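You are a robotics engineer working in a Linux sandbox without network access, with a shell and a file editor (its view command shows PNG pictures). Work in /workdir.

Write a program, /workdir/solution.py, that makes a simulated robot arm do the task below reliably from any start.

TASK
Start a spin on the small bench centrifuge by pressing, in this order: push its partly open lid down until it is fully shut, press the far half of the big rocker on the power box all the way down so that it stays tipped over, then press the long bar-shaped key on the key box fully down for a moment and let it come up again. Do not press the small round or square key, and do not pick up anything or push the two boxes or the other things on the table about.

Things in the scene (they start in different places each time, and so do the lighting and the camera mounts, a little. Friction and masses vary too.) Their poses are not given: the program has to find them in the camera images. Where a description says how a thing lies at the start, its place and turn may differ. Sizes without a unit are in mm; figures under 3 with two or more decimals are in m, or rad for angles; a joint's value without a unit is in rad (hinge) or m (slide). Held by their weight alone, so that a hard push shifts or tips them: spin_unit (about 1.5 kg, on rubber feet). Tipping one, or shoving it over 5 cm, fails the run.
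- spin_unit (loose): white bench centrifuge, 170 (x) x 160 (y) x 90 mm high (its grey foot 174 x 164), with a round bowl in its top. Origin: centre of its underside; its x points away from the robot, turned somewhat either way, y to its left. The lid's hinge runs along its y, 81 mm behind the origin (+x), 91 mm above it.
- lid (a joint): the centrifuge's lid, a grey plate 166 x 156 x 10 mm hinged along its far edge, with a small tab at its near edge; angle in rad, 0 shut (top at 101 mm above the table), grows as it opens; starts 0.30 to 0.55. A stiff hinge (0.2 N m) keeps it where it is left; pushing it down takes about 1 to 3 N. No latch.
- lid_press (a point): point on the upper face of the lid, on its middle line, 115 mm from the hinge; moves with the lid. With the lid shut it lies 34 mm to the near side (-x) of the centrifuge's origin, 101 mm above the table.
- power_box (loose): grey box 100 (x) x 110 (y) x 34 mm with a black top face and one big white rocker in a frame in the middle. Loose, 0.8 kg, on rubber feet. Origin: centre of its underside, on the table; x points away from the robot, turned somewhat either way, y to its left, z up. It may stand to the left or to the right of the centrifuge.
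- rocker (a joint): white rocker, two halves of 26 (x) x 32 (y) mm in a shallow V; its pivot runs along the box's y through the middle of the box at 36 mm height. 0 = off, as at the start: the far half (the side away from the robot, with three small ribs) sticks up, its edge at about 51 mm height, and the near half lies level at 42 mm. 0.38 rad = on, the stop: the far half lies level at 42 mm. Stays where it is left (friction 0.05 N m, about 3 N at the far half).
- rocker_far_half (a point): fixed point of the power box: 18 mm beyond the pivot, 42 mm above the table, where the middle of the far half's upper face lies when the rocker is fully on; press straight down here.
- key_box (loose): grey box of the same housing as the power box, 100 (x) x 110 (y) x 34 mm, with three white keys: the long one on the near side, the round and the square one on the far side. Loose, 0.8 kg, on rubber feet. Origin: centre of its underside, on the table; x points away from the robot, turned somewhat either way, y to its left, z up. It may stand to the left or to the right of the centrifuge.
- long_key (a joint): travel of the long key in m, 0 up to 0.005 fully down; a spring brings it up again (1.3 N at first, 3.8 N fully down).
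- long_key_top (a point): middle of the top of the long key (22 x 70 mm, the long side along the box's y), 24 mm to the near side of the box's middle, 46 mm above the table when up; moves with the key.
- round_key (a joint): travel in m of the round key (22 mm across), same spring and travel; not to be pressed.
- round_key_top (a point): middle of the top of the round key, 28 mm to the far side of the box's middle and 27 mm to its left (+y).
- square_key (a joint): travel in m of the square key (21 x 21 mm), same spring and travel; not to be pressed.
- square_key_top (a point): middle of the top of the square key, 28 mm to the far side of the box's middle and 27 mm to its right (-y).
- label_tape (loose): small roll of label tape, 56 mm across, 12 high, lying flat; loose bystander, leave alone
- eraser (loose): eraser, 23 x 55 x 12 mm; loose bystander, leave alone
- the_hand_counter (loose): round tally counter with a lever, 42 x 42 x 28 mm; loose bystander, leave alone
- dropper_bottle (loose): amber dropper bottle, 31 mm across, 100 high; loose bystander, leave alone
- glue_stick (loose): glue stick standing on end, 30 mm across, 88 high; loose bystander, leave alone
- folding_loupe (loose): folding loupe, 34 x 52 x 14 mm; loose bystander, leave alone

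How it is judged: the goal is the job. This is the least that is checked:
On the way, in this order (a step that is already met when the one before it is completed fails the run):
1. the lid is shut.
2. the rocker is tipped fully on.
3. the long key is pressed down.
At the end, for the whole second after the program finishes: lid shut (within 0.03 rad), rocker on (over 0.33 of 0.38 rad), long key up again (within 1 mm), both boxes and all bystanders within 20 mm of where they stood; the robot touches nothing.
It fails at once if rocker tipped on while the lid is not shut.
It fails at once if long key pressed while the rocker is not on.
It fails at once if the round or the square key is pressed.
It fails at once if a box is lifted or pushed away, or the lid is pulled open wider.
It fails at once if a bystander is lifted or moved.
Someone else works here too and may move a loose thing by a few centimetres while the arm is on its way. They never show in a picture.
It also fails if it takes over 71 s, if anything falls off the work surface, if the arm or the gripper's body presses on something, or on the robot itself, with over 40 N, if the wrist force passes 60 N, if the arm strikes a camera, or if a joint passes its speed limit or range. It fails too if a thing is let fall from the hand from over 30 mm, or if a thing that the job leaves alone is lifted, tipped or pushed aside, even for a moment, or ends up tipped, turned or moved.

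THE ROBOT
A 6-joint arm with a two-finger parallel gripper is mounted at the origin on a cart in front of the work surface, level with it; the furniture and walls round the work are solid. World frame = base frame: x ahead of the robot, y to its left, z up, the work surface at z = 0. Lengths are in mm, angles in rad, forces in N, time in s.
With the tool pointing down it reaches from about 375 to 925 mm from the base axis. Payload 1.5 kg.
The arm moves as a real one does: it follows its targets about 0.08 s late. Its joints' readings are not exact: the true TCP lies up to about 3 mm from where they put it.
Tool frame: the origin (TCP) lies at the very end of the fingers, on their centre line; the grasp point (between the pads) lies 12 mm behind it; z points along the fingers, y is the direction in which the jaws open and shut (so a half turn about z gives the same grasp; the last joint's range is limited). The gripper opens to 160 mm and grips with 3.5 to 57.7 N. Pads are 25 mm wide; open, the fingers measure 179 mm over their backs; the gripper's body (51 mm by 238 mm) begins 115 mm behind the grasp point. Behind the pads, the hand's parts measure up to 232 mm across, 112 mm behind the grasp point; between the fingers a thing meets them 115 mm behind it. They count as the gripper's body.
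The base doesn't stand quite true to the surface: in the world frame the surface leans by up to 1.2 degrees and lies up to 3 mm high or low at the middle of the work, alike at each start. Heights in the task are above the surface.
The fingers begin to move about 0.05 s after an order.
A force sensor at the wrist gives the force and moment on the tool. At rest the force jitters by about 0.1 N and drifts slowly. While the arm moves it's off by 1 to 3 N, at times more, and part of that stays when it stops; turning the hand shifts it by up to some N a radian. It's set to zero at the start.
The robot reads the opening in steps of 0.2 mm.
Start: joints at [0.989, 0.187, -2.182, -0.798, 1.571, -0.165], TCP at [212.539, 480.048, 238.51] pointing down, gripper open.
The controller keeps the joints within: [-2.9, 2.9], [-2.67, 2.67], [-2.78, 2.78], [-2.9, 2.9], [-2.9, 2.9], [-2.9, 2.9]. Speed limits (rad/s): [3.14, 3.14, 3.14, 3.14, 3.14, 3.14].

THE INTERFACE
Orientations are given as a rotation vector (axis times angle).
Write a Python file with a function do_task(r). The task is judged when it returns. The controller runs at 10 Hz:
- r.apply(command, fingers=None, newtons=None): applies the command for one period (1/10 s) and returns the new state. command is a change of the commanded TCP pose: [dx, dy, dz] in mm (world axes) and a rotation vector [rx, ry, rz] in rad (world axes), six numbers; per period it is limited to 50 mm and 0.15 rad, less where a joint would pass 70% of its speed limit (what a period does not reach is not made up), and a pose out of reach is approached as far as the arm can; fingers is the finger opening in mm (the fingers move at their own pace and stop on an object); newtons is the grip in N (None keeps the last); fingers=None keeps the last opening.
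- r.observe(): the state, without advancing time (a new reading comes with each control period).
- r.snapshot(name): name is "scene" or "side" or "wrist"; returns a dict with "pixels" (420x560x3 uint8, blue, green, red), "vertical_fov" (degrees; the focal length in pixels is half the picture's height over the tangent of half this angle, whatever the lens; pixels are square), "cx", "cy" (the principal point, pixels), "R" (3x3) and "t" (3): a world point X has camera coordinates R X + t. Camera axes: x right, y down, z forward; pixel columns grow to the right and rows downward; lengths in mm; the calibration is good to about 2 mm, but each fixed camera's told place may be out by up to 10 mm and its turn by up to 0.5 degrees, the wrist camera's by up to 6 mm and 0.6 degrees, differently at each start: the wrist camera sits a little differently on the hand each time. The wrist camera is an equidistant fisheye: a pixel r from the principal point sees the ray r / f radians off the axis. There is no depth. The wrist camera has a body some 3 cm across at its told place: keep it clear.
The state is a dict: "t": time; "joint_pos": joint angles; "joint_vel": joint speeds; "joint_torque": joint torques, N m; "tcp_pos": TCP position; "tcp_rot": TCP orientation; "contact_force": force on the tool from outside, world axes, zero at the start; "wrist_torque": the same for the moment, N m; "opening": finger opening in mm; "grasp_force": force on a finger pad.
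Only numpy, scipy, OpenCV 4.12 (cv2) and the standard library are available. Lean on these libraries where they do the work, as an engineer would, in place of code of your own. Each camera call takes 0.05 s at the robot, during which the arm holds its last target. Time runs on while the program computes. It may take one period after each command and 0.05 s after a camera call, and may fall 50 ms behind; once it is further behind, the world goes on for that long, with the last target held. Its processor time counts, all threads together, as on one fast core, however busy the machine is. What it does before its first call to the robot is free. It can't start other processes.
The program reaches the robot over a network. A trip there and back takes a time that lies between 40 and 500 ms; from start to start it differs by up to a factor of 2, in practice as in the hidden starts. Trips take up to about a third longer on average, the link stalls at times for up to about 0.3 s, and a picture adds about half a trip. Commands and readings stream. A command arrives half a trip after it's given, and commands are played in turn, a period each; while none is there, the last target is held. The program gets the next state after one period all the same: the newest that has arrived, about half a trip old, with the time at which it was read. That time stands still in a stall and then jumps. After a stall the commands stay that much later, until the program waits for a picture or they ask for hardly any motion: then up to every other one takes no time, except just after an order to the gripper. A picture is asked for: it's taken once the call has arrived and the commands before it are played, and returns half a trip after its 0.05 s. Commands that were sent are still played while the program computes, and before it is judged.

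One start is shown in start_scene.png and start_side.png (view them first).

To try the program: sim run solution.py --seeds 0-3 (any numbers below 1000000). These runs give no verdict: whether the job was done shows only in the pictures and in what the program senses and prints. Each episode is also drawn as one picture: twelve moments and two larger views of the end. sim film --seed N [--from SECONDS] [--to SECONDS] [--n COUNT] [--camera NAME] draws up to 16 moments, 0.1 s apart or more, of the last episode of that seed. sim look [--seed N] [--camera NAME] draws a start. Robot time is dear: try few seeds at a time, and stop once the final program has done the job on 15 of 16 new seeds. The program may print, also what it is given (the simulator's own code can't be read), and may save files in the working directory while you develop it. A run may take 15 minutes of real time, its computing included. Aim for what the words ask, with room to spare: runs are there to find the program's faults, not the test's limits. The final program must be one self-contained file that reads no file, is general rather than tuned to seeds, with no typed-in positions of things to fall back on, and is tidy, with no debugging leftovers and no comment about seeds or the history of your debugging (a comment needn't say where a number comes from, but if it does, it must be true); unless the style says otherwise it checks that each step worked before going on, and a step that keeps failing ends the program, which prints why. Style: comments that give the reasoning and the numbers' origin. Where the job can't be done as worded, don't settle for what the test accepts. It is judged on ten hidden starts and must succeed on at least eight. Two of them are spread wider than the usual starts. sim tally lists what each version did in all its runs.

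View /workdir/start_scene.png

View /workdir/start_side.png

```bash
cd /workdir; ls -la; sim --help; sim run --help; sim look --help; sim film --help; nproc; python3 -V
```

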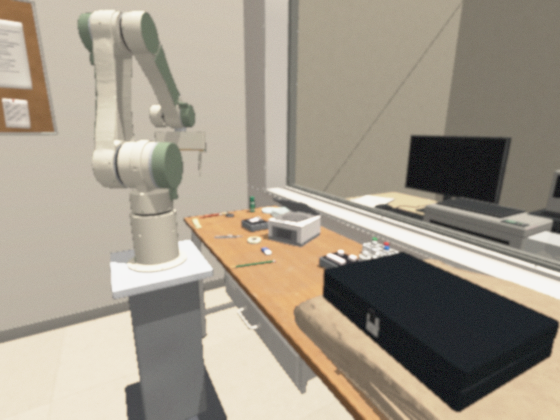

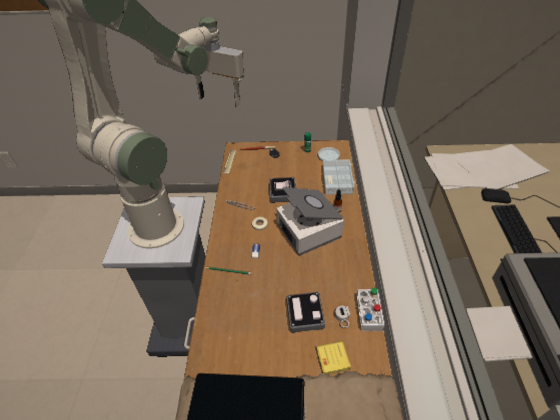

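```text
total 620
drwxr-xr-x  3 agent agent   4096 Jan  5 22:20 .
drwxr-xr-x 23 root  root    4096 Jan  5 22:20 ..
drwxr-xr-x  2 agent agent   4096 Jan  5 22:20 pics
-rw-r--r--  1 agent agent 338349 Jan  1  1970 start_scene.png
-rw-r--r--  1 agent agent 278997 Jan  1  1970 start_side.png
usage: sim [-h] {run,look,film,tally} ...

positional arguments:
  {run,look,film,tally}

options:
  -h, --help            show this help message and exit
usage: sim run [-h] [--seeds SEEDS] [--film] program

positional arguments:
  program

options:
  -h, --help     show this help message and exit
  --seeds SEEDS
  --film
usage: sim look [-h] [--seed SEED] [--camera CAMERA]

options:
  -h, --help       show this help message and exit
  --seed SEED
  --camera CAMERA
usage: sim film [-h] [--seed SEED] [--from START] [--to STOP] [--n N]
                [--camera CAMERA]

options:
  -h, --help       show this help message and exit
  --seed SEED
  --from START
  --to STOP
  --n N
  --camera CAMERA
4
Python 3.13.15
```

```bash
cd /workdir; for s in 0 1 2 3 4 5; do sim look --seed $s --camera side; done; sim look --seed 0 --camera wrist; sim look --seed 1; ls pics; sim tally
```

```text
picture: /workdir/pics/look_1.png
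picture: /workdir/pics/look_2.png
picture: /workdir/pics/look_3.png
picture: /workdir/pics/look_4.png
picture: /workdir/pics/look_5.png
picture: /workdir/pics/look_6.png
picture: /workdir/pics/look_7.png
picture: /workdir/pics/look_8.png
look_1.png
look_2.png
look_3.png
look_4.png
look_5.png
look_6.png
look_7.png
look_8.png
no runs yet
```

```bash
cd /workdir; python3 -c "
import cv2,numpy as np
I=[cv2.imread(f'pics/look_{i}.png') for i in range(1,9)]
print([i.shape for i in I])
cv2.imwrite('m.png',np.vstack([np.hstack(I[:3]),np.hstack(I[3:6])]))"
```

View /workdir/m.png

View /workdir/pics/look_7.png

```text
[(420, 560, 3), (420, 560, 3), (420, 560, 3), (420, 560, 3), (420, 560, 3), (420, 560, 3), (420, 560, 3), (420, 560, 3)]
```

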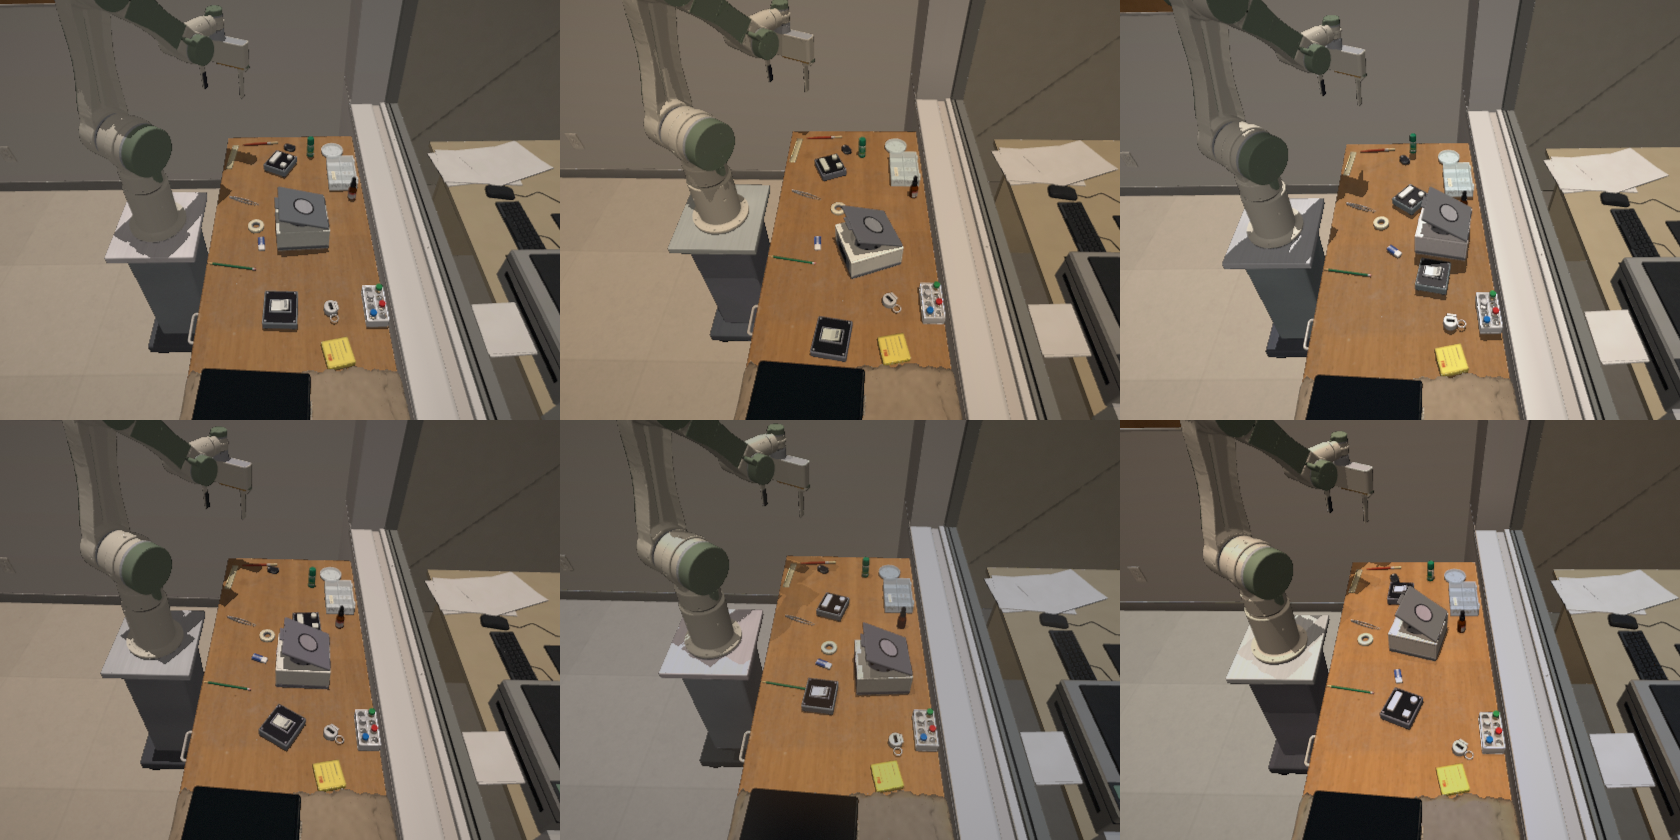

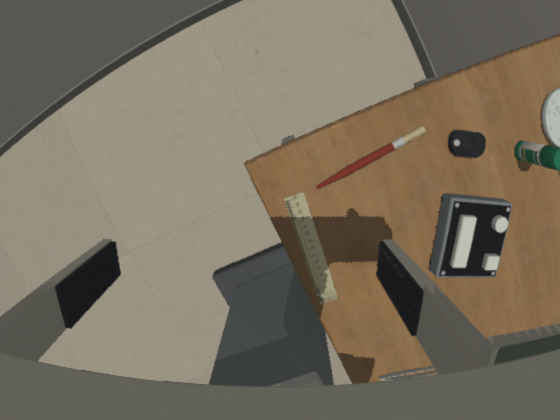

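```bash
cd /workdir; mkdir -p data; cat > probe.py <<'E'
import numpy as np, pickle
from scipy.spatial.transform import Rotation as Ro
np.set_printoptions(precision=3,suppress=True)
def do_task(r):
    s=r.observe(); print(s)
    Rt=Ro.from_rotvec(s['tcp_rot']).as_matrix(); print(Rt)
    for n in ('scene','side','wrist'):
        c=r.snapshot(n); R=np.array(c['R']);t=np.array(c['t'])
        print(n,{k:v for k,v in c.items() if k not in('pixels','R','t')},'C',-R.T@t,'\n',R, r.observe()['t'])
    print('cam in tool',Rt.T@(-R.T@t-s['tcp_pos']),'\n',Rt.T@R.T)
E
sim run probe.py --seeds 0
```

```text
seed 0: ran (1.79 s)
  peaks (forces smoothed over 0.04 s; joint_speed as a share of its limit): {'wrist_N': 0.05, 'joint_speed': 0.0}
  printed:
    {'t': 0.0, 'joint_pos': array([ 0.989,  0.187, -2.182, -0.792,  1.571, -0.165]), 'joint_vel': array([ 0.001, -0.   , -0.002, -0.001, -0.001,  0.   ]), 'joint_torque': array([  0.456, -34.51 ,  21.503,  -4.985,   0.033,   0.002]), 'tcp_pos': array([211.74 , 478.637, 237.289]), 'tcp_rot': array([ 2.631,  1.712, -0.008]), 'contact_force': array([0., 0., 0.]), 'wrist_torque': array([-0.   , -0.001,  0.   ]), 'grasp_force': 0.0, 'opening': 160.05}
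    [[ 0.405  0.914 -0.003]
     [ 0.914 -0.405 -0.005]
     [-0.006 -0.001 -1.   ]]
    scene {'vertical_fov': 69.56706048104196, 'cx': 281.8907907345879, 'cy': 209.0262717173725} C [ -130.665 -1088.301   411.501] 
     [[ 0.86  -0.51  -0.024]
     [-0.142 -0.194 -0.971]
     [ 0.491  0.838 -0.239]] 0.125
    side {'vertical_fov': 55.61145852890564, 'cx': 289.73706463911, 'cy': 209.81418814252226} C [ 467.913 -974.029 1046.997] 
     [[ 1.    -0.005 -0.006]
     [-0.008 -0.714 -0.7  ]
     [-0.     0.7   -0.714]] 0.2917
    wrist {'vertical_fov': 60.53611171807771, 'cx': 281.60464320901036, 'cy': 208.46062817555477} C [265.897 539.87  435.856] 
     [[ 0.915 -0.405 -0.   ]
     [-0.392 -0.886  0.249]
     [-0.101 -0.227 -0.969]] 0.45
    cam in tool [  76.76    24.552 -199.039] 
     [[ 0.    -0.97  -0.243]
     [ 1.     0.     0.001]
     [-0.    -0.243  0.97 ]]
1 run
```

```bash
cd /workdir; cat > probe.py <<'E'
import numpy as np, pickle, time, os
from scipy.spatial.transform import Rotation as Ro
np.set_printoptions(precision=2,suppress=True)
def do_task(r):
    s=r.observe(); P=[np.array(s['tcp_pos']),Ro.from_rotvec(s['tcp_rot'])]
    out=[]
    def snap(n='wrist'):
        t0=r.observe()['t'];c=r.snapshot(n); c['state']=r.observe(); out.append(c); s=c['state']
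        print(n,t0,s['t'],s['tcp_pos'],s['contact_force'],s['joint_pos'],s['opening'])
    def move(p,yaw,f=None):
        R=Ro.from_euler('z',yaw)*Ro.from_euler('x',np.pi)
        d=np.array(p)-P[0]; w=(R*P[1].inv()).as_rotvec()
        n=int(max(np.linalg.norm(d)/22,np.linalg.norm(w)/.08,4))+1
        u=(1-np.cos(np.linspace(0,np.pi,n+1)))/2
        for k in np.diff(u): r.apply(np.r_[d*k,w*k],fingers=f)
        for k in range(3): r.apply(np.zeros(6))
        P[0]=np.array(p,float);P[1]=R
    snap('side');snap()
    move([520,230,300],0);snap()
    move([560,0,330],0);snap()
    move([520,-200,300],0,0);snap()
    pickle.dump(out,open('data/s%d.pkl'%(abs(out[0]['t'][0])*1000),'wb'));print(int(abs(out[0]['t'][0])*1000))
E
sim run probe.py --seeds 0-3; ls data
```

```text
seed 0: ran (7.04 s)
  peaks (forces smoothed over 0.04 s; joint_speed as a share of its limit): {'wrist_N': 1.84, 'joint_speed': 0.2}
  printed:
    side 0.0 0.125 [211.74 478.64 237.29] [ 0.02 -0.09  0.04] [ 0.99  0.19 -2.18 -0.79  1.57 -0.17] 160.05
    wrist 0.125 0.2917 [211.74 478.67 237.31] [ 0.03 -0.2  -0.09] [ 0.99  0.19 -2.18 -0.79  1.57 -0.17] 160.05
    wrist 2.4917 2.6667 [520.48 231.53 301.12] [ 2.85 -2.77 -0.32] [ 0.27  0.17 -1.96 -0.57  1.57  0.27] 160.05
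    wrist 4.0667 4.2417 [560.62   1.57 331.15] [ 2.68 -2.39  0.12] [-0.15  0.12 -1.93 -0.48  1.57 -0.15] 160.05
    wrist 5.5417 5.7083 [ 520.79 -198.43  301.23] [ 2.84 -2.87  0.  ] [-0.52  0.15 -1.99 -0.58  1.57 -0.52] 0.388
    467371
seed 1: ran (6.88 s)
  peaks (forces smoothed over 0.04 s; joint_speed as a share of its limit): {'wrist_N': 1.84, 'joint_speed': 0.2}
  printed:
    side 0.0 0.1083 [211.74 478.65 237.29] [ 0.06 -0.07  0.03] [ 0.99  0.19 -2.18 -0.79  1.57 -0.17] 160.05
    wrist 0.1083 0.25 [211.73 478.66 237.31] [-0.06 -0.01 -0.17] [ 0.99  0.19 -2.18 -0.79  1.57 -0.17] 160.05
    wrist 2.45 2.5917 [520.48 231.54 301.14] [-2.6   0.25 -0.14] [ 0.27  0.17 -1.96 -0.57  1.57  0.27] 160.05
    wrist 3.9917 4.125 [560.59   1.58 331.12] [-2.76  0.09 -0.19] [-0.15  0.12 -1.93 -0.48  1.57 -0.15] 160.05
    wrist 5.425 5.5583 [ 520.84 -198.45  301.3 ] [-2.39 -0.17  0.26] [-0.52  0.15 -1.99 -0.58  1.57 -0.52] 0.388
    471831
seed 2: ran (6.93 s)
  peaks (forces smoothed over 0.04 s; joint_speed as a share of its limit): {'wrist_N': 1.84, 'joint_speed': 0.2}
  printed:
    side 0.0 0.1083 [211.73 478.64 237.3 ] [-0.09 -0.16 -0.03] [ 0.99  0.19 -2.18 -0.79  1.57 -0.17] 160.05
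    wrist 0.1083 0.25 [211.74 478.63 237.29] [-0.03 -0.17 -0.03] [ 0.99  0.19 -2.18 -0.79  1.57 -0.17] 160.05
    wrist 2.45 2.6083 [520.49 231.54 301.13] [-0.97 -0.56 -0.16] [ 0.27  0.17 -1.96 -0.57  1.57  0.27] 160.05
    wrist 4.0083 4.15 [560.63   1.58 331.15] [-0.78 -0.69  0.24] [-0.15  0.12 -1.93 -0.48  1.57 -0.15] 160.05
    wrist 5.4583 5.6 [ 520.86 -198.44  301.31] [-1.08 -0.47  0.2 ] [-0.52  0.15 -1.99 -0.58  1.57 -0.52] 0.388
    495686
seed 3: ran (6.77 s)
  peaks (forces smoothed over 0.04 s; joint_speed as a share of its limit): {'wrist_N': 1.84, 'joint_speed': 0.2}
  printed:
    side 0.0 0.0917 [211.7  478.64 237.29] [ 0.   -0.16  0.  ] [ 0.99  0.19 -2.18 -0.79  1.57 -0.17] 160.05
    wrist 0.0917 0.2083 [211.73 478.66 237.3 ] [-0.18 -0.03  0.1 ] [ 0.99  0.19 -2.18 -0.79  1.57 -0.17] 160.05
    wrist 2.4083 2.525 [520.45 231.53 301.1 ] [-0.11 -1.03 -0.44] [ 0.27  0.17 -1.96 -0.57  1.57  0.27] 160.05
    wrist 3.925 4.0333 [560.59   1.58 331.13] [ 0.15 -0.72 -0.36] [-0.15  0.12 -1.93 -0.48  1.57 -0.15] 160.05
    wrist 5.3333 5.45 [ 520.85 -198.44  301.29] [ 0.23 -0.9  -0.28] [-0.52  0.15 -1.99 -0.58  1.57 -0.52] 0.388
    492697
seed 0 drawn, picture: /workdir/pics/film_5_0.png
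seed 1 drawn, picture: /workdir/pics/film_5_1.png
seed 2 drawn, picture: /workdir/pics/film_5_2.png
seed 3 drawn, picture: /workdir/pics/film_5_3.png
4 run
s467371.pkl
s471831.pkl
s492697.pkl
s495686.pkl
```

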